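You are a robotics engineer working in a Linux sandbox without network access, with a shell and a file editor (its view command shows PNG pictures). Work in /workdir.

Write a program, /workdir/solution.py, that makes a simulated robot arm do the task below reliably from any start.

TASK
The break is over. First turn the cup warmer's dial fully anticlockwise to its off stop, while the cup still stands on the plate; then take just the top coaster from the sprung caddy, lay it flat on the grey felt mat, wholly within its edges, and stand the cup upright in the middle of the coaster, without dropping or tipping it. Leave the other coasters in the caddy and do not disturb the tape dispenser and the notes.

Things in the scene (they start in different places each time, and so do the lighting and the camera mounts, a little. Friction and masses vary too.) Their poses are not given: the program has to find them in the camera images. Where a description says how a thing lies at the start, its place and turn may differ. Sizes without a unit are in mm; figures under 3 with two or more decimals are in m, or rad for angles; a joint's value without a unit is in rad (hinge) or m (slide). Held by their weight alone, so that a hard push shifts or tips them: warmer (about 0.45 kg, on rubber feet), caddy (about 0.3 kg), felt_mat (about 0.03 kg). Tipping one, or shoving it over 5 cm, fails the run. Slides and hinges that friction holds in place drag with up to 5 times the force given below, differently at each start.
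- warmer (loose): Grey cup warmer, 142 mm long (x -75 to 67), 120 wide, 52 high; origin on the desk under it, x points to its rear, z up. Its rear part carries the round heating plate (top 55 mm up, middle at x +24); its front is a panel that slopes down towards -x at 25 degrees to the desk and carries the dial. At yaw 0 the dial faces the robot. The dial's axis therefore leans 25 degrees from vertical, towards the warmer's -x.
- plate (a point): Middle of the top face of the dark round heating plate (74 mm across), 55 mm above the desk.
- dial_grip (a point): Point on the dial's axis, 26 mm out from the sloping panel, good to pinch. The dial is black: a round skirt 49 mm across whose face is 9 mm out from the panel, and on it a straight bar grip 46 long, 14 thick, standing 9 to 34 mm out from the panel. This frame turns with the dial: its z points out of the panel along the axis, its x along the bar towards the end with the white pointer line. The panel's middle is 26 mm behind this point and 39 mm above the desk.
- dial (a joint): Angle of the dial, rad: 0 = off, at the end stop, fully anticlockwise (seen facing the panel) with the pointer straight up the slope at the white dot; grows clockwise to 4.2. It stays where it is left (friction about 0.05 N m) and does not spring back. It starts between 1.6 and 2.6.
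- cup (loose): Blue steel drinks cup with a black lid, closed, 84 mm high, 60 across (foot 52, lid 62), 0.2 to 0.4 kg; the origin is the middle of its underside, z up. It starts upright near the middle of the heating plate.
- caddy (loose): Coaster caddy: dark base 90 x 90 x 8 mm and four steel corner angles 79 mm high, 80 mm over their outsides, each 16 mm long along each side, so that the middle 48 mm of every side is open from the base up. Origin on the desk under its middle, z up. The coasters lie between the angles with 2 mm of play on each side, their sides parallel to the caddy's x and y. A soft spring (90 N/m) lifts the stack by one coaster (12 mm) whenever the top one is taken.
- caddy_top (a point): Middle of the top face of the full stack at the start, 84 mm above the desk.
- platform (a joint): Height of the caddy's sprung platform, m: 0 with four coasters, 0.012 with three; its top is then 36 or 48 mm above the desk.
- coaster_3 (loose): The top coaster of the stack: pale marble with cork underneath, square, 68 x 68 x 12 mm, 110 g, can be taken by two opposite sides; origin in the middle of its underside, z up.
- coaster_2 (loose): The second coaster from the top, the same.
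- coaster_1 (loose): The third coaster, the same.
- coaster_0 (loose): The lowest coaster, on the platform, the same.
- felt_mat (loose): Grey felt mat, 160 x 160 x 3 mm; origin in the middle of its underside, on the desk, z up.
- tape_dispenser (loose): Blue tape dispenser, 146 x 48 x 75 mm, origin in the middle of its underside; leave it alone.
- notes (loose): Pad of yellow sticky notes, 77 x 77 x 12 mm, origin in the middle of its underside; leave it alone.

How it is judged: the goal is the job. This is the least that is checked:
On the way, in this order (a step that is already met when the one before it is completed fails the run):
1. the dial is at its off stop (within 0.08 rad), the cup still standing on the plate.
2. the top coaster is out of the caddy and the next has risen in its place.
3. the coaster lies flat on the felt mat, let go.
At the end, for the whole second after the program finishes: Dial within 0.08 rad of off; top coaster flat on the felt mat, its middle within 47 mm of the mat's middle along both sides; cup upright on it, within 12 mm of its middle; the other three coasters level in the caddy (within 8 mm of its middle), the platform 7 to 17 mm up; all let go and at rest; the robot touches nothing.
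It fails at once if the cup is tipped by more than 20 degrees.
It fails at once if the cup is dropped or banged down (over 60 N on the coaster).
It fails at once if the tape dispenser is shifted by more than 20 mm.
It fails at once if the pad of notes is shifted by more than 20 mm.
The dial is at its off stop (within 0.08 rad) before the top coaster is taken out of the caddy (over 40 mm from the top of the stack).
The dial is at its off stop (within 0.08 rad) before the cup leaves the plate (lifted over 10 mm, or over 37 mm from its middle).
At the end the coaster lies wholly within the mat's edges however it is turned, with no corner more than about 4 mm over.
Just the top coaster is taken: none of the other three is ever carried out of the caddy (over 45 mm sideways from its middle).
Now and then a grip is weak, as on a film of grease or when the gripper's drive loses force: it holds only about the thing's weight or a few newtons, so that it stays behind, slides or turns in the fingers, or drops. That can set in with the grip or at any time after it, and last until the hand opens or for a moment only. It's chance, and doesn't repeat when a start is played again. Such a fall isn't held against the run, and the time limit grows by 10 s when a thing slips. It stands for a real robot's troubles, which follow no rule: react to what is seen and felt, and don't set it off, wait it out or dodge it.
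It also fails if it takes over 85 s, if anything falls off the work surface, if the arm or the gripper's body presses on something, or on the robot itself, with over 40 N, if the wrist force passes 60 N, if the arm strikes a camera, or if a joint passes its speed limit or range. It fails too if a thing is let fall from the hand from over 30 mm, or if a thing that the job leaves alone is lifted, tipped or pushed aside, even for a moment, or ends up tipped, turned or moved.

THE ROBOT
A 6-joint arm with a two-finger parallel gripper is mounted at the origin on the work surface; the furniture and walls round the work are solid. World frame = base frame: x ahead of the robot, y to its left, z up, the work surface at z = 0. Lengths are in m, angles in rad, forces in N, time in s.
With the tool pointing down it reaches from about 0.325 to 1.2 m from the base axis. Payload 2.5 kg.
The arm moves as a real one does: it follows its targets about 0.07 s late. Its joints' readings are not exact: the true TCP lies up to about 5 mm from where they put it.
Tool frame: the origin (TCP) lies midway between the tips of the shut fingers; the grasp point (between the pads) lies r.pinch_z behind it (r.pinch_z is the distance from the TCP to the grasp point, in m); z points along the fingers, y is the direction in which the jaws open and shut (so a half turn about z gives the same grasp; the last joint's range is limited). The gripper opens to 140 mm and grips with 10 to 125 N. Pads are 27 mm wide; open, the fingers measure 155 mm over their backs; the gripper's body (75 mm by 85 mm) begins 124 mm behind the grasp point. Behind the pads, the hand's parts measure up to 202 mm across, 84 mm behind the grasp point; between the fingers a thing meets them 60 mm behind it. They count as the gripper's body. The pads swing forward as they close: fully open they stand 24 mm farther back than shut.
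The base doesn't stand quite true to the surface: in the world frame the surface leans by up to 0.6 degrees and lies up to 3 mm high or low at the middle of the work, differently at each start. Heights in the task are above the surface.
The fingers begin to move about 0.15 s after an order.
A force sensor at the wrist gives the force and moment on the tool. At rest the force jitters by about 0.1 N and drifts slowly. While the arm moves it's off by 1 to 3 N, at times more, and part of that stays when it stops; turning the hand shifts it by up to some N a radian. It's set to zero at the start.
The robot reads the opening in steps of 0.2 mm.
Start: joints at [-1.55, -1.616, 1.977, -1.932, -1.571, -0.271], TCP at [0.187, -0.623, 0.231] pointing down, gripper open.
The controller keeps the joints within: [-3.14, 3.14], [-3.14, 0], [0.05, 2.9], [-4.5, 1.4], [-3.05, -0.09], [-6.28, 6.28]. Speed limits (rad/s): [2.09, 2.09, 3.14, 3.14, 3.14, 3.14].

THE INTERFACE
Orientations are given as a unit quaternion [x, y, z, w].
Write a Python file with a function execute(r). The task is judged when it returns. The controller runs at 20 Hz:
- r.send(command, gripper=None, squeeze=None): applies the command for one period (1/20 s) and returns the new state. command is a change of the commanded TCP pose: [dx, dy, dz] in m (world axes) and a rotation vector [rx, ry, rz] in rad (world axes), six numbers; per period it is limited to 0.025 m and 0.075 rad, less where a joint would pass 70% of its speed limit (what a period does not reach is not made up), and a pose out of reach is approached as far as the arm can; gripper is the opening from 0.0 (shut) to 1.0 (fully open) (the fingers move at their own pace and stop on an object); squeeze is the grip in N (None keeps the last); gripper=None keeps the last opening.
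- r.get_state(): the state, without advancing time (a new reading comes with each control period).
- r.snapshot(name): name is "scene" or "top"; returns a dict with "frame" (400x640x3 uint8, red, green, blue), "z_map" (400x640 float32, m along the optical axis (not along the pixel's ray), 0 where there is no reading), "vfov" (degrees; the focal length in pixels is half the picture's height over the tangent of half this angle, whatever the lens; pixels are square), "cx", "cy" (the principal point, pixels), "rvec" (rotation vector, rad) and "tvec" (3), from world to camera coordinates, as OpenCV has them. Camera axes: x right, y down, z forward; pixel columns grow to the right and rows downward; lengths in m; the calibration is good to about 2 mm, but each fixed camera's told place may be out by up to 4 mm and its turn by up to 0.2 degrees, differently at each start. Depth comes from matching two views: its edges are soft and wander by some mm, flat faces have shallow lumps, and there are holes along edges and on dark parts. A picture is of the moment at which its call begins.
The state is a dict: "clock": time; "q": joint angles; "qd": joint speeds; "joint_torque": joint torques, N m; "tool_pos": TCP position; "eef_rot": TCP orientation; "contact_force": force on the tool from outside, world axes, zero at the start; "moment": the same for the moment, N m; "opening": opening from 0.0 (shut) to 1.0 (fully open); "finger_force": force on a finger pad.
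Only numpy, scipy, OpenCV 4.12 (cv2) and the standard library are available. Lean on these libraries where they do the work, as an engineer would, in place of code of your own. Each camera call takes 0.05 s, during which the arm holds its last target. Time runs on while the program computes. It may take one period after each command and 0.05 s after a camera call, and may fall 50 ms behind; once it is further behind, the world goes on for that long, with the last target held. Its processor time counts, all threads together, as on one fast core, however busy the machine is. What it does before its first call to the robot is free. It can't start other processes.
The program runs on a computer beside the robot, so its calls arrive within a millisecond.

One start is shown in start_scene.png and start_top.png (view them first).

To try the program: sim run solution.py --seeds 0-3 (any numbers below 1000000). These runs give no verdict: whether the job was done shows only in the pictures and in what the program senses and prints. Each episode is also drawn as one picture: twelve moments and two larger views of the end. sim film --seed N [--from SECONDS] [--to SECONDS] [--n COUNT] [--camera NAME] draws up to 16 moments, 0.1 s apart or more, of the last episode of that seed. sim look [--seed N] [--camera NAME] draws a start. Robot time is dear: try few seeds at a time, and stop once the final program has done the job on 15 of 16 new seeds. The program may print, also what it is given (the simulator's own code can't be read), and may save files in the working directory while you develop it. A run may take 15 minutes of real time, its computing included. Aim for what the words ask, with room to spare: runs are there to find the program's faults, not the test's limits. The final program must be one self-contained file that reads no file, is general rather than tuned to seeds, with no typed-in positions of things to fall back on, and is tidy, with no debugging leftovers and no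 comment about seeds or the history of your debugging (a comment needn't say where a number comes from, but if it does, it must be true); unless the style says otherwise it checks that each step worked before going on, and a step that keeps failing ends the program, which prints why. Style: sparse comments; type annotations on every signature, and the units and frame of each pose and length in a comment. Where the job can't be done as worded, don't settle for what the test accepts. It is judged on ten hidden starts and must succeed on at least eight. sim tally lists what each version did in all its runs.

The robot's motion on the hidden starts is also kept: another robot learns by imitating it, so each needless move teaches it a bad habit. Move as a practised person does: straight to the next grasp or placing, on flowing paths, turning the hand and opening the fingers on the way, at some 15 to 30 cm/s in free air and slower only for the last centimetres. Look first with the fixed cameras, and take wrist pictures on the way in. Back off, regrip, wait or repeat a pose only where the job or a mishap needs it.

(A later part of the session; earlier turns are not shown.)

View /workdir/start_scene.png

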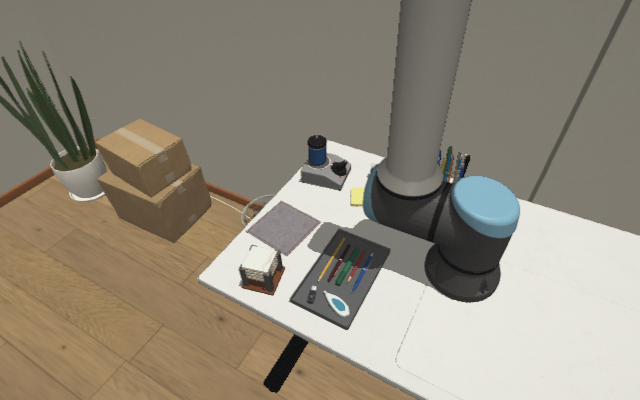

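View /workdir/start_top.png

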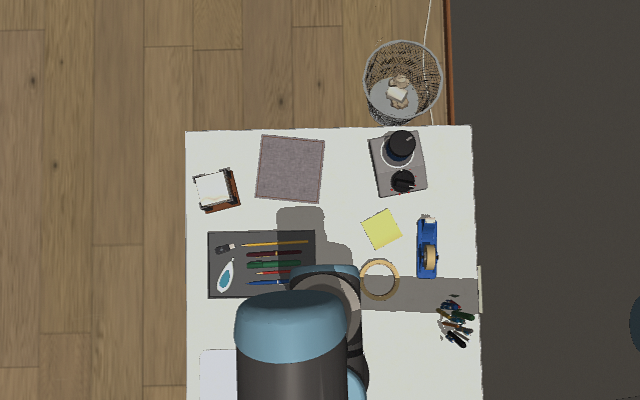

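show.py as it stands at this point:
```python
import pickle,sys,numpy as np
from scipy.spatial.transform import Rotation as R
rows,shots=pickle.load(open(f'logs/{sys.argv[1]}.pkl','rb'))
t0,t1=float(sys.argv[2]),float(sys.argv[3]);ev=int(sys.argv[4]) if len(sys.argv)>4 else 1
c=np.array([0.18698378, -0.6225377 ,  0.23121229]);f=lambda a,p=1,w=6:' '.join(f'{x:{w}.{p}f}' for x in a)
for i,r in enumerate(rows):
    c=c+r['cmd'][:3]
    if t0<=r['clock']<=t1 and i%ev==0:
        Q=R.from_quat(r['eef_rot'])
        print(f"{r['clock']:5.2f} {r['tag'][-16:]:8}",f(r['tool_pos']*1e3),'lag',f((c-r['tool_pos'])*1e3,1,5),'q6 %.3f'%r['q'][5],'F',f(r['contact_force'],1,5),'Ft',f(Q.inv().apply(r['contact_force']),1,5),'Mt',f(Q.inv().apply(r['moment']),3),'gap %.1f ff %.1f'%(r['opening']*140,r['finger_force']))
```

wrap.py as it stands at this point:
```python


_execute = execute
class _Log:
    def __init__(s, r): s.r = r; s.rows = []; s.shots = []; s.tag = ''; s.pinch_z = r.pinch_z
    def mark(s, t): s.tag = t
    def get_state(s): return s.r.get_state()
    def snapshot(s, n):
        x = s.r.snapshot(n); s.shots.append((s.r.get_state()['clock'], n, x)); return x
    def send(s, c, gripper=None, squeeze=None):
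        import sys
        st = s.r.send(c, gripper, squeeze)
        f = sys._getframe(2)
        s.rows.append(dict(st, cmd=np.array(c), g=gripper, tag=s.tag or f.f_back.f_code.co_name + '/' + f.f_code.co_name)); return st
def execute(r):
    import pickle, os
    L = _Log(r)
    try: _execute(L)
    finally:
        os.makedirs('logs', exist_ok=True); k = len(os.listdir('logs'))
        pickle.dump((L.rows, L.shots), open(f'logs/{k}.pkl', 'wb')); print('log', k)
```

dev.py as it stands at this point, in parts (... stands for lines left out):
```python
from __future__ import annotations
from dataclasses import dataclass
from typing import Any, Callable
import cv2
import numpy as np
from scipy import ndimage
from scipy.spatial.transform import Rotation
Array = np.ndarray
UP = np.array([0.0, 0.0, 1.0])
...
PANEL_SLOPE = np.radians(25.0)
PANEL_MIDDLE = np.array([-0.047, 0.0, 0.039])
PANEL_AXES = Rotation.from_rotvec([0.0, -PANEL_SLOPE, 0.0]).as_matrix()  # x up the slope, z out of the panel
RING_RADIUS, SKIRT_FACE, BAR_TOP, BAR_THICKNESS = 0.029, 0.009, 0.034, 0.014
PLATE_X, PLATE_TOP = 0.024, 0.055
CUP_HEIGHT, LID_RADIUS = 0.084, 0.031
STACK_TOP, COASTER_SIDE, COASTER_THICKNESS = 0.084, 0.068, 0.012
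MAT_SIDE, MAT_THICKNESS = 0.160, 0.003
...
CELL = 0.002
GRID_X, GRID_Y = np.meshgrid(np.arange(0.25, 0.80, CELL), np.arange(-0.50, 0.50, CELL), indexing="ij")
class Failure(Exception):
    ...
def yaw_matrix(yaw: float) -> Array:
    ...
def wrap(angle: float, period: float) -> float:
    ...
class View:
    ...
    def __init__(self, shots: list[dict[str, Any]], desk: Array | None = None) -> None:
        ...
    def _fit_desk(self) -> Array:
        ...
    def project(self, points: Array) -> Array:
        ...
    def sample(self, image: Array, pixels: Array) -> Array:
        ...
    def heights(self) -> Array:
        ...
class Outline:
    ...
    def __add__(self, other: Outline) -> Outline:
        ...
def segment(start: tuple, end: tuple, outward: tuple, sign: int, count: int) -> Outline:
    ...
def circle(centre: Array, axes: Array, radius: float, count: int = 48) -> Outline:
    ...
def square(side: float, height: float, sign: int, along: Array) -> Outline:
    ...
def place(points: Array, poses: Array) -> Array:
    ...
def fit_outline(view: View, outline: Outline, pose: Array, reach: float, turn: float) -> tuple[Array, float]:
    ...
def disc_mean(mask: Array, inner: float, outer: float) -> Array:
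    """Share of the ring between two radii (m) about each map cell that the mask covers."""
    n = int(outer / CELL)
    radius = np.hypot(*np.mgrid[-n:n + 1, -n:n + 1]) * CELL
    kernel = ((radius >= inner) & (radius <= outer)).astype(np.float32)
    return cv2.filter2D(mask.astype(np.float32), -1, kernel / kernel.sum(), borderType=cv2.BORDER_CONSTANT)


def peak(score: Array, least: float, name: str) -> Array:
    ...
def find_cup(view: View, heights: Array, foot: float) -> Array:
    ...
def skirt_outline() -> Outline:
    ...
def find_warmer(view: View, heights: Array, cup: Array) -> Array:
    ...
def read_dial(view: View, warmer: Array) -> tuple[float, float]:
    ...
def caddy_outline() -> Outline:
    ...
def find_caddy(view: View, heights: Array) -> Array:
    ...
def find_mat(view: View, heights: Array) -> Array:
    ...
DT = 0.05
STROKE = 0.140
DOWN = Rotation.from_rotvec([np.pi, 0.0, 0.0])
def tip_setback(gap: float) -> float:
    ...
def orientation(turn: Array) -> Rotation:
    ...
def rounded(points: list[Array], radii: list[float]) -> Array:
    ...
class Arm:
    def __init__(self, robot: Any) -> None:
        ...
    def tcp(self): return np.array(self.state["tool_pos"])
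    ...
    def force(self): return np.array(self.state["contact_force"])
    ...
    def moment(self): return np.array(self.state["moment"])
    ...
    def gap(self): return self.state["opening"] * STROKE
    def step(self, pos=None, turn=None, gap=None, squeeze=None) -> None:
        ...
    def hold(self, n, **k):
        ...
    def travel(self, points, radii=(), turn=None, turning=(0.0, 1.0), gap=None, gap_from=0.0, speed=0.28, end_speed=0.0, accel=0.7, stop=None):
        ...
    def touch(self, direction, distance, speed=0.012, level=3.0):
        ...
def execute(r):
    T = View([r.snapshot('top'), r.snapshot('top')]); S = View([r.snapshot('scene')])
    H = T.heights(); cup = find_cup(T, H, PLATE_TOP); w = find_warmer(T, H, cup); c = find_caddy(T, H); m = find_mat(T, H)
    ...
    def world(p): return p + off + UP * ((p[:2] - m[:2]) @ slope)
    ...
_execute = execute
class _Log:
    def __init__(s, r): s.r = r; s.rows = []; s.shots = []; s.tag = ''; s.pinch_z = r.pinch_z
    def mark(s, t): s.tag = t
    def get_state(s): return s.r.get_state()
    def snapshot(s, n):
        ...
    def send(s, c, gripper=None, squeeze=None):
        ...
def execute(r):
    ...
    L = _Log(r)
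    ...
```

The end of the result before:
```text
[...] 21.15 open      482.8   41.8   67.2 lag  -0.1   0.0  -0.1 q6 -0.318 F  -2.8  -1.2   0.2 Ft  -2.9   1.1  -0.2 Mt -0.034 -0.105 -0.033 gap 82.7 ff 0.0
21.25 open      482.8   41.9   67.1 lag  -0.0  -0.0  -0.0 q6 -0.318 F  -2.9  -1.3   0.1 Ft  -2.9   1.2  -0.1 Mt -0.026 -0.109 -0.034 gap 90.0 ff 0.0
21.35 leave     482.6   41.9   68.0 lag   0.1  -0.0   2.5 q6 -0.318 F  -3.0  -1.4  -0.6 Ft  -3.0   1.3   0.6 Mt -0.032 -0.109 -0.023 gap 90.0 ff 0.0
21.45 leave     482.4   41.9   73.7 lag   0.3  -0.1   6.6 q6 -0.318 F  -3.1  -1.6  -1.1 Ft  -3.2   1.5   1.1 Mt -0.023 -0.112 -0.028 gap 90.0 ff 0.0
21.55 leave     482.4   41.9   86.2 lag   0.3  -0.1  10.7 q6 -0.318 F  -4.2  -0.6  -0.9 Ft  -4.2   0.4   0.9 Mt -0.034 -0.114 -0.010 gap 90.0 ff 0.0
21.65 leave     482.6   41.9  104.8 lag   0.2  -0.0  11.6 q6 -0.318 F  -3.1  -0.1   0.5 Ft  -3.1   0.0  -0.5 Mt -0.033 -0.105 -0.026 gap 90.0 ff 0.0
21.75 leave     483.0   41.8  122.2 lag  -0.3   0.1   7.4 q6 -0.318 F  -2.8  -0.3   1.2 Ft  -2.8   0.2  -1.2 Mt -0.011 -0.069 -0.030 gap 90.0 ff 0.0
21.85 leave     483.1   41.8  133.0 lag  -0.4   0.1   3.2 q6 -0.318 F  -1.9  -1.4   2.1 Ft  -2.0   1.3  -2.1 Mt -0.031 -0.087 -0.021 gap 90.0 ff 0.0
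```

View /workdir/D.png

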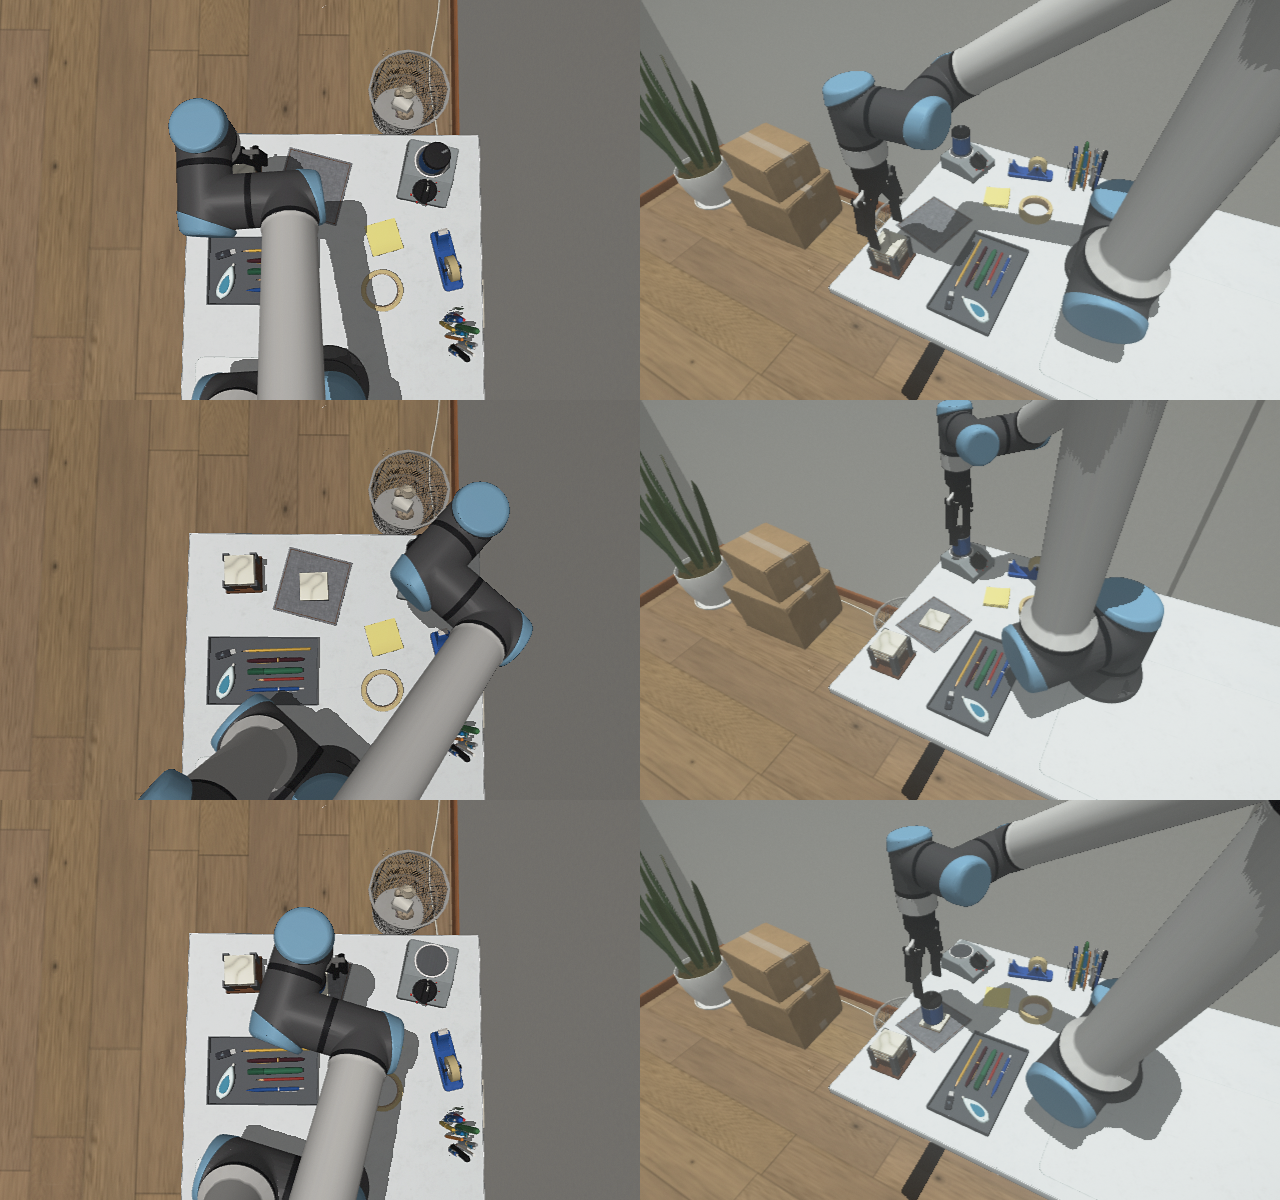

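```bash
cd /workdir; python3 - <<'E'
s=open('mot.py').read()
s=s[:s.index('def execute')]+'''
def execute(r):
    T = View([r.snapshot('top'), r.snapshot('top')]); H = T.heights(); cup = find_cup(T, H, PLATE_TOP); m = find_mat(T, H)
    arm = Arm(r); r.mark('a')
    arm.travel([np.array([.45,-.3,.23]), m[:3]+UP*.2, m[:3]+UP*.02],[.2,.1],np.array([0,0,-np.pi/2]),gap=0.)
    for g in (0,.04,.066,.09,.14):
        arm.hold(12,gap=g); p=arm.touch(-UP,.04,.008); print(g,p[2],tip_setback(g)); arm.travel([p+UP*.003])
    lid=np.r_[cup+[.001,.002],.139+.003]
    arm.travel([np.r_[arm.pos[:2],.19],lid+UP*.05,lid-UP*.02],[.1,.03],gap=.09)
    for d in (.03,.04,.048,.054,.060):
        arm.travel([lid-UP*d],speed=.05); arm.hold(3); f=arm.force
        for g in np.arange(.085,.055,-.003): arm.step(gap=g,squeeze=30)
        arm.hold(8,gap=0.); print(d,arm.gap,arm.state['finger_force'],arm.force-f); arm.hold(8,gap=.09)
'''
open('probe.py','w').write(open('per.py').read()+s+open('wrap.py').read())
E
sim run probe.py --seeds 0
```

```text
seed 0: ran (26.84 s, 0.14 s of it while the program computed)
  peaks (forces smoothed over 0.04 s; joint_speed as a share of its limit): {'wrist_N': 12.8, 'joint_speed': 0.29}
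  printed:
    0 0.007688098363678578 -4.093556548789845e-06
    0.04 0.00677178123415809 0.0009215410005796176
    0.066 0.0038813279630442107 0.003734236464563223
    0.09 -0.0005156073131096228 0.008024948951824706
    0.14 -0.01610362642198099 0.023516259098613546
    0.03 0.060647999999999994 29.613011367910076 [-0.86532599  0.5149584   4.7148568 ]
    0.04 0.06081599999999999 29.62985460937489 [-0.58913044  0.86541624  4.4784628 ]
    0.048 0.061152 29.71279718070356 [-0.63349425  0.68541003  3.55810863]
    0.054 0.061152 29.715511465187774 [-0.57981541  0.67143516  3.21911168]
    0.06 0.06132 29.74179693543192 [-0.49496225  0.47488269  3.1061721 ]
    log 1
seed 0 drawn, picture: /workdir/pics/film_14_0.png
1 run
```

```bash
cd /workdir; cat > solution.py <<'E'
"""Turn the cup warmer off, lay the top coaster on the felt mat and stand the cup on it.

Lengths are in m, angles in rad, forces in N. Frames:
- desk frame: world x, y as the top camera gives them, and z as the height above the desk;
- robot frame: the world frame as the arm's joint readings give it.
A thing's pose is [x, y, z, yaw] of its origin in the desk frame. Holding the dial ties the two frames together.
"""
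from __future__ import annotations

from dataclasses import dataclass
from typing import Any, Callable, Sequence

import cv2
import numpy as np
from scipy import ndimage
from scipy.spatial.transform import Rotation

Array = np.ndarray
UP = np.array([0.0, 0.0, 1.0])

# Warmer's frame, m. The panel's axes: x up the slope, z out of the panel.
PANEL_SLOPE = np.radians(25.0)
PANEL_AXES = Rotation.from_rotvec([0.0, -PANEL_SLOPE, 0.0]).as_matrix()
PANEL_MIDDLE = np.array([-0.047, 0.0, 0.039])
PLATE_X, PLATE_TOP = 0.024, 0.055
# Panel's frame, m.
RING_RADIUS, SKIRT_FACE, BAR_TOP, BAR_THICKNESS = 0.029, 0.009, 0.034, 0.014
# Each thing's own frame, m.
CUP_HEIGHT, LID_RADIUS = 0.084, 0.031
STACK_TOP, COASTER_SIDE, COASTER_THICKNESS = 0.084, 0.068, 0.012
MAT_SIDE, MAT_THICKNESS = 0.160, 0.003

# Tool frame, m.
STROKE, PAD_WIDTH, SENSOR_LEVER = 0.140, 0.027, 0.35
DIAL_GAP, COASTER_GAP, CUP_GAP = 0.038, 0.088, 0.086
COASTER_BITE, CUP_BITE = 0.0075, 0.045  # fingertips below the thing's top
DIAL_SQUEEZE, COASTER_SQUEEZE, CUP_SQUEEZE = 30.0, 25.0, 22.0  # N

DT = 0.05  # s
CRUISE, CREEP, ACCELERATION, TURN_RATE = 0.28, 0.012, 0.7, 1.2  # m/s, m/s, m/s^2, rad/s
CLEAR_HEIGHT = PLATE_TOP + CUP_HEIGHT + 0.025  # desk frame, m
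ATTEMPTS = 4

# Map of the space ahead of the robot: desk frame, x along the rows and y along the columns, m.
CELL = 0.002
GRID_X, GRID_Y = np.meshgrid(np.arange(0.25, 0.80, CELL), np.arange(-0.44, 0.44, CELL), indexing="ij")


class Failure(Exception):
    """The job cannot go on."""


class Mishap(Exception):
    """A step went wrong and may be tried again."""


def yaw_matrix(yaw: float) -> Array:
    return Rotation.from_rotvec([0.0, 0.0, yaw]).as_matrix()


def wrap(angle: float, period: float) -> float:
    return (angle + period / 2) % period - period / 2


def place(points: Array, poses: Array) -> Array:
    """Points of a thing's frame in the desk frame (m), one row of them for each pose."""
    cos, sin = np.cos(poses[:, 3:]), np.sin(poses[:, 3:])
    x, y, z = points.T
    return np.stack([poses[:, :1] + cos * x - sin * y, poses[:, 1:2] + sin * x + cos * y, poses[:, 2:3] + z], axis=-1)


# ---------------------------------------------------------------- seeing

class View:
    """What one camera sees; depth is averaged over the frames taken."""

    def __init__(self, robot: Any, camera: str, frames: int = 1) -> None:
        shots = [robot.snapshot(camera) for _ in range(frames)]
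        shot = shots[-1]
        self.rot = cv2.Rodrigues(np.asarray(shot["rvec"], float))[0]
        self.shift = np.asarray(shot["tvec"], float)  # world to camera, m
        self.centre = np.array([shot["cx"], shot["cy"]])
        self.focal = shot["z_map"].shape[0] / 2 / np.tan(np.radians(shot["vfov"]) / 2)
        self.colour = shot["frame"].astype(np.float32)
        self.shade = np.log(cv2.cvtColor(self.colour, cv2.COLOR_RGB2GRAY) + 10.0)
        self.depths = [s["z_map"] for s in shots]

    def sample(self, image: Array, points: Array) -> Array:
        """The image's values at a 2-D array of points (desk frame, m)."""
        cam = points @ self.rot.T + self.shift
        pixels = cam[..., :2] / cam[..., 2:] * self.focal + self.centre
        return cv2.remap(image, pixels.astype(np.float32), None, cv2.INTER_LINEAR, borderMode=cv2.BORDER_REPLICATE)

    def cloud(self) -> Array:
        """Depth points in the world frame, m."""
        depth = np.sum(self.depths, axis=0) / np.maximum(np.count_nonzero(self.depths, axis=0), 1)
        v, u = np.nonzero(depth)
        rays = np.c_[(np.c_[u, v] - self.centre) / self.focal, np.ones(len(u))]
        return (rays * depth[v, u, None] - self.shift) @ self.rot


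def fit_desk(cloud: Array) -> Array:
    """[a, b, c] of the desk's plane z = a x + b y + c (world frame, m)."""
    points = cloud[(np.abs(cloud[:, 2]) < 0.025) & (np.hypot(cloud[:, 0], cloud[:, 1]) < 0.8)][::3]
    terms = np.c_[points[:, :2], np.ones(len(points))]
    plane = np.array([0.0, 0.0, np.median(points[:, 2])])
    for band in (0.012, 0.008, 0.007, 0.007):
        near = np.abs(terms @ plane - points[:, 2]) < band
        plane = np.linalg.lstsq(terms[near], points[near, 2], rcond=None)[0]
    return plane


def height_map(cloud: Array, desk: Array) -> Array:
    """Height above the desk (m) of the highest point in each map cell; NaN where nothing is seen."""
    height = cloud[:, 2] - cloud[:, :2] @ desk[:2] - desk[2]
    cell = np.round((cloud[:, :2] - [GRID_X[0, 0], GRID_Y[0, 0]]) / CELL).astype(int)
    keep = np.all((cell >= 0) & (cell < GRID_X.shape), axis=1) & (height > -0.03)
    grid = np.full(GRID_X.shape, np.nan)
    np.fmax.at(grid, tuple(cell[keep].T), height[keep])
    gap, nearest = ndimage.distance_transform_edt(np.isnan(grid), return_indices=True)
    return np.where(gap <= 2, grid[tuple(nearest)], np.nan)


def distance_from(xy: Array) -> Array:
    """Each map cell's distance (m) from a point of the desk frame."""
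    return np.hypot(GRID_X - xy[0], GRID_Y - xy[1])


def ring_share(mask: Array, inner: float, outer: float) -> Array:
    """Share of the ring between two radii (m) about each map cell that the mask covers."""
    n = int(outer / CELL)
    radius = np.hypot(*np.mgrid[-n:n + 1, -n:n + 1]) * CELL
    kernel = ((radius >= inner) & (radius <= outer)).astype(np.float32)
    return cv2.filter2D(mask.astype(np.float32), -1, kernel / kernel.sum(), borderType=cv2.BORDER_CONSTANT)


def peak(score: Array, name: str) -> Array:
    """x, y (desk frame, m) of the middle of the map's best patch."""
    if score.max() < 0.5:
        raise Failure(f"cannot see {name}")
    labels, _ = ndimage.label(score > score.max() - 0.1)
    patch = labels == labels.flat[np.argmax(score)]
    return np.array([GRID_X[patch].mean(), GRID_Y[patch].mean()])


@dataclass
class Outline:
    points: Array  # on the thing's edges, in its own frame, m
    outward: Array
    sign: Array  # +1 darker inside, -1 lighter inside, 0 either

    def __add__(self, other: Outline) -> Outline:
        return Outline(np.r_[self.points, other.points], np.r_[self.outward, other.outward],
                       np.r_[self.sign, other.sign])


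def segment(start: Sequence[float], end: Sequence[float], outward: Sequence[float], count: int) -> Outline:
    """A straight edge between two points of the thing's frame, m."""
    return Outline(np.linspace(start, end, count), np.tile(outward, (count, 1)), np.zeros(count))


def dark_disc(centre: Array, axes: Array, radius: float) -> Outline:
    """Centre and radius in the thing's frame, m."""
    angles = np.linspace(0, 2 * np.pi, 48, endpoint=False)
    outward = np.c_[np.cos(angles), np.sin(angles), np.zeros(48)] @ axes.T
    return Outline(centre + radius * outward, outward, np.ones(48))


def square(side: float, height: float, sign: int, along: Array) -> Outline:
    """Points at the distances `along` from the middle of each side; the thing's frame, m."""
    points = np.c_[np.full(len(along), side / 2), along, np.full(len(along), height)]
    turns = [yaw_matrix(k * np.pi / 2) for k in range(4)]
    return Outline(np.vstack([points @ turn.T for turn in turns]),
                   np.repeat([turn[:, 0] for turn in turns], len(along), axis=0), np.full(4 * len(along), sign))


LID = dark_disc(UP * (CUP_HEIGHT - 0.002), np.eye(3), LID_RADIUS - 0.0005)
DIAL_RING = dark_disc(PANEL_MIDDLE, PANEL_AXES, RING_RADIUS)
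WARMER = (DIAL_RING + segment((-0.074, -0.052, 0.026), (-0.074, 0.052, 0.026), (-1, 0, 0), 20)
          + segment((-0.015, 0.059, 0.051), (0.06, 0.059, 0.051), (0, 1, 0), 16)
          + segment((-0.015, -0.059, 0.051), (0.06, -0.059, 0.051), (0, -1, 0), 16)
          + segment((-0.068, 0.059, 0.029), (-0.023, 0.059, 0.049), (0, 1, 0), 10)
          + segment((-0.068, -0.059, 0.029), (-0.023, -0.059, 0.049), (0, -1, 0), 10))
COASTER = square(COASTER_SIDE, COASTER_THICKNESS, -1, np.linspace(-0.031, 0.031, 16))
STACKED_COASTER = COASTER + square(0.080, 0.007, 1, np.outer([-1, 1], np.linspace(0.026, 0.038, 4)).ravel())
MAT = square(MAT_SIDE, MAT_THICKNESS, 1, np.linspace(-0.07, 0.07, 12))


def fit_outline(view: View, outline: Outline, pose: Array, reach: float, turn: float = 0.0) -> tuple[Array, float]:
    """The pose within about `reach` (m) and `turn` (rad) that lays the outline on the picture's edges, and its score."""
    step, turn_step = 0.002, 0.05
    for half_width in (0.0022, 0.0016, 0.0016, 0.0016):
        shifts = np.arange(-round(reach / step), round(reach / step) + 1) * step
        turns = np.arange(-round(turn / turn_step), round(turn / turn_step) + 1) * turn_step
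        poses = pose + np.stack(np.meshgrid(shifts, shifts, [0.0], turns), axis=-1).reshape(-1, 4)
        outer, inner = (view.sample(view.shade, place(outline.points + offset * outline.outward, poses))
                        for offset in (half_width, -half_width))
        rise = np.tanh((outer - inner) / 0.8)
        scores = np.where(outline.sign == 0, np.abs(rise), rise * outline.sign).mean(axis=1)
        pose = poses[np.argmax(scores)]
        reach, turn = step, turn_step if turn else 0.0
        step, turn_step = step / 2, turn_step / 2
    return pose, float(scores.max())


def find_cup(view: View, heights: Array, feet: Sequence[float]) -> Array:
    """Pose of the upright cup, whose foot is at about one of the heights `feet` (desk frame, m)."""
    scores = [ring_share(np.abs(heights - foot - CUP_HEIGHT) < 0.01, 0, 0.028)
              - ring_share(np.abs(heights - foot - CUP_HEIGHT) < 0.02, 0.04, 0.05) for foot in feet]
    best = int(np.argmax([score.max() for score in scores]))
    return fit_outline(view, LID, np.r_[peak(scores[best], "the cup standing upright"), feet[best], 0], 0.008)[0]


def find_warmer(view: View, heights: Array, cup: Array) -> Array:
    """Pose of the warmer under the cup's pose."""
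    front = (heights > 0.018) & (distance_from(cup) > 0.078) & (distance_from(cup) < 0.115)
    if not front.any():
        raise Failure("cannot see the warmer")
    yaw = np.arctan2(cup[1] - GRID_Y[front].mean(), cup[0] - GRID_X[front].mean())
    pose = fit_outline(view, DIAL_RING, np.r_[cup[:2] - yaw_matrix(yaw)[:2, 0] * PLATE_X, 0, yaw], 0.024)[0]
    dial = panel_middle(pose)
    yaw = np.arctan2(cup[1] - dial[1], cup[0] - dial[0])
    return refit_warmer(view, np.r_[dial[:2] - yaw_matrix(yaw)[:2, 0] * PANEL_MIDDLE[0], 0, yaw])


def refit_warmer(view: View, pose: Array) -> Array:
    pose, score = fit_outline(view, DIAL_RING, fit_outline(view, WARMER, pose, 0.008, 0.15)[0], 0.002)
    if score < 0.2:
        raise Failure("cannot see the dial")
    return pose


def panel_middle(warmer: Array) -> Array:
    """Where the dial's axis meets the panel; desk frame, m."""
    return place(PANEL_MIDDLE[None], warmer[None])[0, 0]


def read_dial(view: View, warmer: Array) -> float:
    """The dial's angle (rad, clockwise from off) by its white pointer."""
    angles = np.arange(-0.5, 4.5, 0.02)
    radii = np.linspace(0.009, 0.018, 8)
    on_bar = np.stack([np.outer(np.cos(angles), radii), -np.outer(np.sin(angles), radii),
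                       np.full((len(angles), len(radii)), BAR_TOP)], axis=-1).reshape(-1, 3)
    light = view.sample(view.colour, place(PANEL_MIDDLE + on_bar @ PANEL_AXES.T, warmer[None])).min(axis=2)
    profile = light.reshape(len(angles), -1).mean(axis=1)
    profile -= np.median(profile)
    if profile.max() < 12:
        raise Failure("cannot see the dial's pointer")
    crest = (profile > profile.max() / 2) & (np.abs(angles - angles[np.argmax(profile)]) < 0.3)
    return float(np.average(angles[crest], weights=profile[crest] - profile.max() / 2))


def find_stack(view: View, heights: Array) -> Array:
    """Pose of the top coaster in the caddy."""
    score = ring_share(np.abs(heights - STACK_TOP) < 0.012, 0, 0.034) - ring_share(heights > 0.03, 0.062, 0.075)
    start = np.r_[peak(score, "the caddy"), STACK_TOP - COASTER_THICKNESS, 0]
    return fit_outline(view, STACKED_COASTER, start, 0.008, np.pi / 4)[0]


def find_mat(view: View, heights: Array) -> Array:
    """Pose of the mat: flat, darker than the desk, and grainy, unlike a shadow."""
    shade = view.sample(view.shade, np.stack([GRID_X, GRID_Y, np.full(GRID_X.shape, MAT_THICKNESS)], axis=-1))
    flat = np.abs(heights) < 0.014
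    grain = cv2.blur(np.minimum(np.abs(shade - cv2.medianBlur(shade, 5)), 0.04), (5, 5))
    felt = flat & (shade < np.percentile(shade[flat], 75) - 0.1) & (grain > 0.008)
    xy = peak(ring_share(felt, 0, 0.08) - ring_share(felt, 0.115, 0.125), "the mat")
    return fit_outline(view, MAT, np.r_[xy, 0, 0], 0.014, np.pi / 4)[0]


def find_loose_coaster(view: View, heights: Array, before: Array, stack: Array, near: Array) -> Array:
    """Pose of the coaster that left the hand at `near` (desk frame, m), given the height map before it was moved."""
    fresh = ndimage.median_filter(np.nan_to_num(heights - before), 5) > 0.006
    score = ring_share(fresh & (heights < 0.11) & (distance_from(near) < 0.18), 0, 0.03)
    if score.max() < 0.6:
        if np.linalg.norm(near[:2] - stack[:2]) > 0.045:
            raise Failure("cannot find the coaster that slipped")
        start = stack[:2]
    else:
        start = peak(score, "the coaster")
    top = float(np.nanmedian(heights[distance_from(start) < 0.02]))
    if abs(top - STACK_TOP) < 0.004 and np.linalg.norm(start - stack[:2]) < 0.01:
        return fit_outline(view, STACKED_COASTER, stack, 0.008, 0.1)[0]
    return fit_outline(view, COASTER, np.r_[start, top - COASTER_THICKNESS, 0], 0.012, np.pi / 4)[0]


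def roomier_yaw(heights: Array, coaster: Array) -> float:
    """Of the two ways to hold the coaster, the hand's yaw (desk frame, rad) with less standing under the fingers."""
    def clutter(yaw: float) -> float:
        axes = yaw_matrix(yaw)
        along, across = ((GRID_X - coaster[0]) * axes[0, k] + (GRID_Y - coaster[1]) * axes[1, k] for k in (0, 1))
        under = (np.abs(along) < PAD_WIDTH) & (np.abs(across) > COASTER_GAP / 2) & (np.abs(across) < 0.075)
        return float(np.nansum(np.maximum(heights[under] - coaster[2] - 0.004, 0)))
    return min((coaster[3], coaster[3] + np.pi / 2), key=clutter)


# ---------------------------------------------------------------- moving

def tip_setback(gap: float) -> float:
    """How far the fingertips stand behind the TCP at a jaw gap; tool frame, m."""
    return 0.1 * (0.9985 - np.sqrt(1 - (gap / 0.2 - 0.054) ** 2))


def orientation(turn: Array) -> Rotation:
    """The hand pointing down, spun about z by turn[2], then leant by the rotation vector turn[:2]; robot frame, rad."""
    return (Rotation.from_rotvec([turn[0], turn[1], 0.0]) * Rotation.from_rotvec([0.0, 0.0, turn[2]])
            * Rotation.from_rotvec([np.pi, 0.0, 0.0]))


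def rounded(points: Sequence[Array], radii: Sequence[float]) -> Array:
    """Evenly spaced points along a polyline (robot frame, m) whose corners are rounded from `radii` (m) away."""
    dense = [points[0]]
    t = np.linspace(0, 1, 40)[:, None]
    for corner, after, radius in zip(points[1:], points[2:], radii):
        back, ahead = dense[-1] - corner, after - corner
        start = corner + back * min(1.0, radius / max(np.linalg.norm(back), 1e-9))
        end = corner + ahead * min(0.7, radius / max(np.linalg.norm(ahead), 1e-9))
        dense += list((1 - t) ** 2 * start + 2 * t * (1 - t) * corner + t ** 2 * end)
    line = np.array(dense + [points[-1]])
    length = np.r_[0, np.cumsum(np.linalg.norm(np.diff(line, axis=0), axis=1))]
    along = np.linspace(0, length[-1], max(int(length[-1] / 0.002), 20))
    return np.column_stack([np.interp(along, length, axis) for axis in line.T])


def timetable(path: Array, turns: Array, spacing: float, speed: float, end_speed: float) -> Array:
    """Time (s) at each point of a path (robot frame, m), within the limits of speed, acceleration and turning."""
    bend = np.linalg.norm(np.gradient(np.gradient(path, spacing, axis=0), spacing, axis=0), axis=1)
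    twist = np.linalg.norm(np.gradient(turns, spacing, axis=0), axis=1)
    limit = np.minimum(speed, np.minimum(np.sqrt(1.5 * ACCELERATION / (bend + 1e-9)), TURN_RATE / (twist + 1e-9)))
    limit[0], limit[-1] = 0.0, end_speed
    gain = 2 * ACCELERATION * spacing * np.arange(len(path))
    speeding = np.minimum.accumulate(limit ** 2 - gain) + gain
    braking = np.minimum.accumulate((limit ** 2 + gain)[::-1])[::-1] - gain
    pace = np.sqrt(np.maximum(np.minimum(speeding, braking), 0))
    return np.r_[0, np.cumsum(2 * spacing / (pace[1:] + pace[:-1]))]


class Arm:
    """Keeps the commanded TCP position `pos` (robot frame, m) and `turn` (see `orientation`)."""

    def __init__(self, robot: Any) -> None:
        self.robot = robot
        self.state = robot.get_state()
        self.pos = self.tcp
        self.rot = Rotation.from_quat(self.state["eef_rot"])
        x_axis = self.rot.apply([1.0, 0.0, 0.0])
        self.turn = np.array([0.0, 0.0, np.arctan2(x_axis[1], x_axis[0])])
        self.stride = np.zeros(3)  # last commanded step; robot frame, m

    @property
    def tcp(self) -> Array:
        """Measured position; robot frame, m."""
        return np.array(self.state["tool_pos"], float)

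    @property
    def gap(self) -> float:
        """Between the pads, m."""
        return float(self.state["opening"]) * STROKE

    @property
    def force(self) -> Array:
        return np.array(self.state["contact_force"], float)

    @property
    def moment(self) -> Array:
        return np.array(self.state["moment"], float)

    def side_force(self, free_moment: Array) -> Array:
        """Force across the fingers (robot frame, N), from the moment, which shifts less with turning than the force."""
        return np.cross(self.moment - free_moment, self.rot.apply(UP)) / SENSOR_LEVER

    def nearest_spin(self, yaw: float, period: float) -> float:
        return self.turn[2] + wrap(yaw - self.turn[2], period)

    def step(self, pos: Array | None = None, turn: Array | None = None, gap: float | None = None,
             squeeze: float | None = None) -> None:
        """One period towards `pos` (robot frame, m), `turn` and the jaw gap (m)."""
        pos = self.pos if pos is None else np.array(pos)
        turn = self.turn if turn is None else np.array(turn)
        rot = orientation(turn)
        self.stride = pos - self.pos
        command = np.r_[self.stride, (rot * self.rot.inv()).as_rotvec()]
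        self.state = self.robot.send(command, None if gap is None else gap / STROKE, squeeze)
        self.pos, self.turn, self.rot = pos, turn, rot

    def settle(self, periods: int) -> None:
        for _ in range(periods):
            self.step()

    def brake(self) -> None:
        for share in (0.7, 0.55, 0.4, 0.0):
            self.step(self.pos + self.stride * share)

    def travel(self, points: Sequence[Array], radii: Sequence[float] = (), turn: Array | None = None,
               straight: tuple[float, float] = (0.0, 0.0), gap: float | None = None, speed: float = CRUISE,
               end_speed: float = 0.0, watch: Callable[[], None] | None = None) -> None:
        """Flow past the points (robot frame, m), turning the hand and setting the jaw gap (m) on the way.

        The hand is left as it is over the first and last `straight` metres. `watch` may raise a Mishap.
        """
        path = rounded([self.pos, *points], radii)
        spacing = max(float(np.linalg.norm(np.diff(path, axis=0), axis=1).mean()), 1e-7)
        along = np.arange(len(path)) * spacing
        lead, tail = np.minimum(straight, along[-1] / 3)
        u = np.clip((along - lead) / (along[-1] - tail - lead), 0, 1)
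        turns = self.turn + np.outer(u * u * (3 - 2 * u), np.zeros(3) if turn is None else turn - self.turn)
        times = timetable(path, turns, spacing, speed, end_speed)
        ticks = np.linspace(0, times[-1], int(np.ceil(times[-1] / DT)) + 1)[1:]
        free = self.force
        for sample in np.column_stack([np.interp(ticks, times, column) for column in np.c_[path, turns, along].T]):
            self.step(sample[:3], sample[3:6], gap if sample[6] >= lead else None)
            push = self.force - free
            if np.linalg.norm(push) > 12.0 and push @ self.stride < 0:
                self.step(self.pos + np.clip(self.tcp - self.pos, -0.014, 0.014))
                raise Mishap("the hand met something on its way")
            if watch is not None:
                watch()

    def touch(self, direction: Array, distance: float, watch: Callable[[], None] | None = None) -> Array:
        """Creep at most `distance` (m) until contact; returns the TCP there (robot frame, m)."""
        pushes = [-self.force @ direction]
        for _ in range(int(distance / (CREEP * DT))):
            self.step(self.pos + direction * CREEP * DT)
            pushes.append(-self.force @ direction)
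            if pushes[-1] - np.median(pushes[-6:-1]) > 3.5:
                contact = self.tcp
                self.step(self.pos + direction * ((contact - self.pos) @ direction - 0.0002))
                return contact
            if watch is not None:
                watch()
        raise Mishap("felt no contact where it was expected")

    def grasp(self, width: float, squeeze: float, pace: float) -> None:
        """Close by `pace` (m a period) on a thing `width` (m) across, giving way if one finger meets it first."""
        free, across = self.moment, self.rot.apply([0.0, 1.0, 0.0])
        order, goal = self.gap, None
        for _ in range(40):
            order -= pace
            towards = np.zeros(3) if goal is None else np.clip(goal - self.pos, -0.0015, 0.0015)
            self.step(self.pos + towards, gap=order if order > width - 0.004 else 0.0, squeeze=squeeze)
            push = self.side_force(free) @ across
            if goal is None and abs(push) > 0.8 and self.gap > width + 0.001:
                goal = self.pos + across * np.sign(push) * (self.gap - width + pace / 2) / 2
            if self.state["finger_force"] > 0.8 * squeeze or order < width - 0.004 - 8 * pace:
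                break
        self.step(gap=0.0)
        if abs(self.gap - width) > 0.006:
            raise Mishap(f"the fingers closed to {self.gap * 1000:.0f} mm instead of {width * 1000:.0f}")

    def release(self, gap: float) -> None:
        """Open towards a jaw gap (m), and wait until the pads are off the thing."""
        enough = min(gap - 0.002, self.gap + 0.008)
        for _ in range(20):
            if self.gap >= enough:
                return
            self.step(gap=gap)
        raise Failure("the gripper does not open")


# ---------------------------------------------------------------- the job

class Job:
    def __init__(self, robot: Any) -> None:
        self.robot = robot
        top, scene = View(robot, "top", 2), View(robot, "scene")
        cloud = top.cloud()
        self.desk = fit_desk(cloud)
        self.first_heights = height_map(cloud, self.desk)
        self.cup = find_cup(top, self.first_heights, [PLATE_TOP])
        self.warmer = find_warmer(top, self.first_heights, self.cup)
        self.dial = read_dial(top, self.warmer)
        self.stack = find_stack(top, self.first_heights)
        self.mat = find_mat(top, self.first_heights)
        self.coaster = self.stack
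        self.coaster_yaw, self.coaster_symmetry = self.stack[3], np.pi / 2
        # From the desk frame to the same place as the scene camera gives it, m.
        self.scene_shift = fit_outline(scene, MAT, self.mat, 0.014)[0] - self.mat
        self.lean = (self.desk[:2] + fit_desk(scene.cloud())[:2]) / 2
        self.offset = np.zeros(3)  # desk frame to robot frame, m
        self.skirt = self.axis_point = np.zeros(3)  # TCP on the dial's skirt, and a point of its axis; robot frame, m
        self.arm = Arm(robot)

    def to_robot(self, point: Array) -> Array:
        """From the desk frame to the robot frame, m."""
        return point[:3] + self.offset + UP * ((point[:2] - self.mat[:2]) @ self.lean)

    def to_desk(self, point: Array) -> Array:
        """From the robot frame to the desk frame, m."""
        return 2 * point - self.to_robot(point)

    @property
    def dial_axis(self) -> Array:
        return yaw_matrix(self.warmer[3]) @ PANEL_AXES[:, 2]

    def way_out(self, height: float) -> Array:
        """The point (robot frame, m) that the hand reaches by backing along its fingers to a height (robot frame, m)."""
        back = -self.arm.rot.apply(UP)
        return self.arm.pos + back * max(height - self.arm.pos[2], 0.005) / back[2]

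    def reach(self, goal: Array, height: float, spin: float, gap: float) -> None:
        """Go over at `height` (desk frame, m) and straight down to `goal` (robot frame, m), the jaws at `gap` (m)."""
        over = np.r_[goal[:2], height + self.offset[2]]
        self.arm.travel([self.way_out(over[2]), over, goal], [0.09, over[2] - goal[2] - 0.03],
                        np.array([0.0, 0.0, spin]), (0.04, 0.04), gap)

    def look_at(self, spot: Array) -> tuple[View, Array]:
        """Move the arm off the top camera's view of `spot` (desk frame, m); returns that view and its height map."""
        side = spot[1] - 0.26 if spot[1] > -0.05 else spot[1] + 0.38
        aside = self.to_robot(np.array([self.mat[0], side, CLEAR_HEIGHT + 0.02]))
        self.arm.travel([self.way_out(aside[2]), aside], [0.05], np.array([0.0, 0.0, self.arm.turn[2]]), (0.04, 0.0))
        view = View(self.robot, "top", 4)
        return view, height_map(view.cloud(), self.desk)

    def reach_dial(self) -> None:
        arm, axis = self.arm, self.dial_axis
        panel = self.to_robot(panel_middle(self.warmer))
        points, radii = [panel + axis * 0.16, panel + axis * (SKIRT_FACE + 0.01)], [0.09]
        if np.linalg.norm(points[0] - arm.pos) > 0.2:
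            swing = (arm.pos + points[0]) / 2
            swing[:2] *= (np.linalg.norm(arm.pos[:2]) + np.linalg.norm(panel[:2])) / 2 / np.linalg.norm(swing[:2])
            swing[2] = max(arm.pos[2], points[0][2])
            points, radii = [swing, *points], [0.3, *radii]
        lean = -PANEL_SLOPE * yaw_matrix(self.warmer[3])[:2, 1]
        turn = np.r_[lean, arm.nearest_spin(self.warmer[3] - self.dial, np.pi)]
        arm.travel(points, radii, turn, (0.05, 0.06), DIAL_GAP, end_speed=CREEP)
        self.skirt = arm.touch(-axis, 0.024)
        arm.travel([arm.pos + axis * 0.004])

    def turn_dial(self) -> None:
        """Pinch the bar and turn it to the stop, letting the dial guide the hand round its true axis."""
        arm, axis = self.arm, self.dial_axis
        arm.settle(2)
        free_force, free_moment = arm.force, arm.moment
        arm.grasp(BAR_THICKNESS, DIAL_SQUEEZE, 0.0015)
        held, rate, drags, track = arm.gap, 0.0, [], []
        orbit = np.zeros(3)  # the hand's travel for each radian turned; tool frame, m
        while True:
            rate = min(rate + 0.008, 0.06, max(0.01, 0.25 * (self.dial - 0.02)))
            side = arm.side_force(free_moment)
            push = side + axis * ((arm.force - free_force) @ axis)
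            orbit += 6e-5 * arm.rot.inv().apply(side)
            give = np.clip(2.5e-5 * push + rate * arm.rot.apply(orbit), -0.001, 0.001)
            arm.step(arm.pos + give, arm.turn + UP * rate)
            self.dial -= rate
            if arm.gap > held + 0.002:
                lag = (arm.gap - held) / PAD_WIDTH
                self.dial += lag
                arm.travel([arm.pos], turn=arm.turn - UP * lag, gap=DIAL_GAP)
                raise Mishap("the dial's bar turned in the fingers")
            track.append((arm.tcp, Rotation.from_quat(arm.state["eef_rot"]).as_matrix(), self.dial))
            drag = -(arm.moment - free_moment) @ axis
            if drag > 0.8 or (drags and self.dial < 0.2 and drag > np.median(drags[-25:]) + 0.13):
                break
            drags.append(drag)
            if self.dial < -0.25:
                raise Mishap("felt no end stop")
        arm.step(turn=arm.turn - UP * rate, gap=DIAL_GAP)
        if self.dial > 0.2:
            raise Mishap("the dial jammed before its stop")
        self.axis_point = arm.tcp
        if track[0][2] - self.dial > 0.8:
            terms = np.vstack([np.c_[np.eye(3), rot[:, :2]] for _, rot, _ in track])
            self.axis_point = np.linalg.lstsq(terms, np.concatenate([tcp for tcp, _, _ in track]), rcond=None)[0][:3]
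        self.dial = 0.0

    def tie_frames(self, panel: Array, slide: Array) -> None:
        """Match the dial as felt to `panel`, where it was seen before the warmer slid by `slide` (desk frame, m)."""
        axis, felt = self.dial_axis, self.axis_point - slide
        felt = felt + axis * ((self.skirt - felt) @ axis + tip_setback(DIAL_GAP) - SKIRT_FACE)
        self.offset = self.offset + felt - self.to_robot(panel)

    def coaster_grasp(self) -> Array:
        """TCP for holding the coaster; robot frame, m."""
        return self.to_robot(self.coaster) + UP * (COASTER_THICKNESS - COASTER_BITE - tip_setback(COASTER_SIDE - 0.002))

    def cup_grasp(self) -> Array:
        """TCP for holding the cup; robot frame, m."""
        return self.to_robot(self.cup) + UP * (CUP_HEIGHT - CUP_BITE - tip_setback(2 * LID_RADIUS))

    def reach_coaster(self) -> None:
        spin = self.arm.nearest_spin(self.coaster_yaw, self.coaster_symmetry)
        self.reach(self.coaster_grasp(), CLEAR_HEIGHT, spin, COASTER_GAP)

    def switch_off(self) -> None:
        """Ends with the fingers round the top coaster, from where the dial is checked."""
        at_dial = False
        for _ in range(ATTEMPTS):
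            try:
                if not at_dial:
                    self.reach_dial()
                self.turn_dial()
            except Mishap as mishap:
                print(f"dial: {mishap}")
                self.arm.release(DIAL_GAP)
                at_dial = "turned in the fingers" in str(mishap)
                if not at_dial:
                    self.check_warmer(self.look_at(self.warmer)[0])
                continue
            self.arm.release(DIAL_GAP)
            panel = panel_middle(self.warmer)
            self.tie_frames(panel, np.zeros(3))
            self.reach_coaster()
            self.check_warmer(View(self.robot, "top"))
            self.tie_frames(panel, panel_middle(self.warmer) - panel)
            if self.dial < 0.15:
                return
            print(f"dial: still at {self.dial:.2f} rad")
            self.arm.travel([self.way_out(CLEAR_HEIGHT)])
            at_dial = False
        raise Failure("could not turn the dial off")

    def check_warmer(self, view: View) -> None:
        self.warmer = refit_warmer(view, self.warmer)
        self.dial = read_dial(view, self.warmer)
        self.cup = fit_outline(view, LID, self.cup, 0.01)[0]

    def holding(self, name: str) -> Callable[[], None]:
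        """A watch that stops the arm if the thing now held leaves the fingers."""
        held = self.arm.gap

        def watch() -> None:
            if self.arm.gap < held - 0.004:
                self.arm.brake()
                raise Mishap(f"the {name} slipped out")
        return watch

    def move_coaster(self) -> None:
        arm = self.arm
        if np.linalg.norm(self.coaster_grasp() - arm.pos) > 0.0015:
            arm.travel([self.coaster_grasp()])
        arm.settle(1)
        arm.grasp(COASTER_SIDE, COASTER_SQUEEZE, 0.004)
        watch = self.holding("coaster")
        laid = np.r_[self.mat[:2], MAT_THICKNESS, arm.turn[2]]
        goal = self.to_robot(laid) + UP * (arm.pos[2] - self.to_robot(self.coaster)[2])
        lifted = arm.pos + UP * 0.036
        arm.travel([lifted, np.r_[goal[:2], lifted[2]], goal + UP * 0.008], [0.014, 0.08], end_speed=CREEP, watch=watch)
        arm.touch(-UP, 0.018, watch)
        arm.release(COASTER_GAP)
        self.coaster = laid

    def check_coaster(self) -> None:
        seen, score = fit_outline(View(self.robot, "scene"), COASTER, self.coaster + self.scene_shift, 0.012, 0.1)
        if score < 0.1 or np.linalg.norm((seen - self.scene_shift - self.coaster)[:2]) > 0.007:
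            raise Mishap("it is not seen where it was laid")

    def coaster_on_mat(self) -> bool:
        from_middle = (self.coaster[:3] - self.mat[:3]) @ yaw_matrix(self.mat[3])
        return bool(np.abs(from_middle[:2]).max() < 0.02 and self.coaster[2] < 0.008)

    def reach_cup(self) -> None:
        self.reach(self.cup_grasp(), self.cup[2] + CUP_HEIGHT + 0.03, self.arm.turn[2], CUP_GAP)

    def lay_coaster(self) -> None:
        """Ends with the fingers round the cup, from where the coaster is checked."""
        for _ in range(ATTEMPTS):
            try:
                self.move_coaster()
                self.reach_cup()
                self.check_coaster()
                return
            except Mishap as mishap:
                print(f"coaster: {mishap}")
            spot = self.to_desk(self.arm.pos) if self.coaster[2] > MAT_THICKNESS else self.coaster[:3]
            self.arm.step(gap=COASTER_GAP)
            view, heights = self.look_at(spot)
            self.coaster = find_loose_coaster(view, heights, self.first_heights, self.stack, spot)
            if self.coaster_on_mat():
                self.coaster[2] = MAT_THICKNESS
                self.reach_cup()
                return
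            self.coaster_yaw, self.coaster_symmetry = roomier_yaw(heights, self.coaster), np.pi
            self.reach_coaster()
        raise Failure("could not lay the coaster on the mat")

    def move_cup(self) -> None:
        arm = self.arm
        arm.settle(2)
        free = arm.force
        arm.grasp(2 * LID_RADIUS, CUP_SQUEEZE, 0.004)
        watch = self.holding("cup")
        start = arm.pos
        goal = self.to_robot(self.coaster) + UP * (COASTER_THICKNESS + start[2] - self.to_robot(self.cup)[2])
        lifted = np.r_[start[:2], max(start[2], goal[2]) + 0.018]
        arm.travel([lifted], watch=watch)
        arm.settle(2)
        if (free - arm.force)[2] < 1.2:
            raise Mishap("it stayed behind")
        arm.travel([np.r_[goal[:2], lifted[2]], goal + UP * 0.007], [0.04], speed=0.22, end_speed=CREEP, watch=watch)
        arm.touch(-UP, 0.018, watch)
        arm.release(CUP_GAP)
        self.cup = np.r_[self.coaster[:2], self.coaster[2] + COASTER_THICKNESS, 0]
        arm.travel([self.way_out(self.to_robot(self.cup)[2] + CUP_HEIGHT + 0.04)])

    def check_cup(self) -> None:
        view = View(self.robot, "scene")

    def stand_cup(self) -> None:
        self.move_cup()
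        self.check_cup()


def execute(r: Any) -> None:
    try:
        job = Job(r)
        job.switch_off()
        job.lay_coaster()
        job.stand_cup()
    except (Failure, Mishap) as reason:
        print(f"stopped: {reason}")
    else:
        print("done")
E
cat >> wrap.py <<'E'

def _spy(cls, name, fn):
    o = getattr(cls, name)
    def w(self, *a, **k):
        try: return o(self, *a, **k)
        finally: fn(self)
    setattr(cls, name, w)
np.set_printoptions(precision=1, suppress=True)
_spy(Job, '__init__', lambda j: print('warmer', j.warmer * 1e3, 'dial %.2f' % j.dial, 'scene_shift', j.scene_shift * 1e3))
_spy(Job, 'check_warmer', lambda j: print('warmer', j.warmer * 1e3, 'dial %.2f' % j.dial))
_spy(Job, 'tie_frames', lambda j: print('offset', j.offset * 1e3))
E
cat solution.py wrap.py > dev.py; sim run dev.py --seeds 0; python3 show.py 2 3.6 8.6 | cut -c1-6,23-
```

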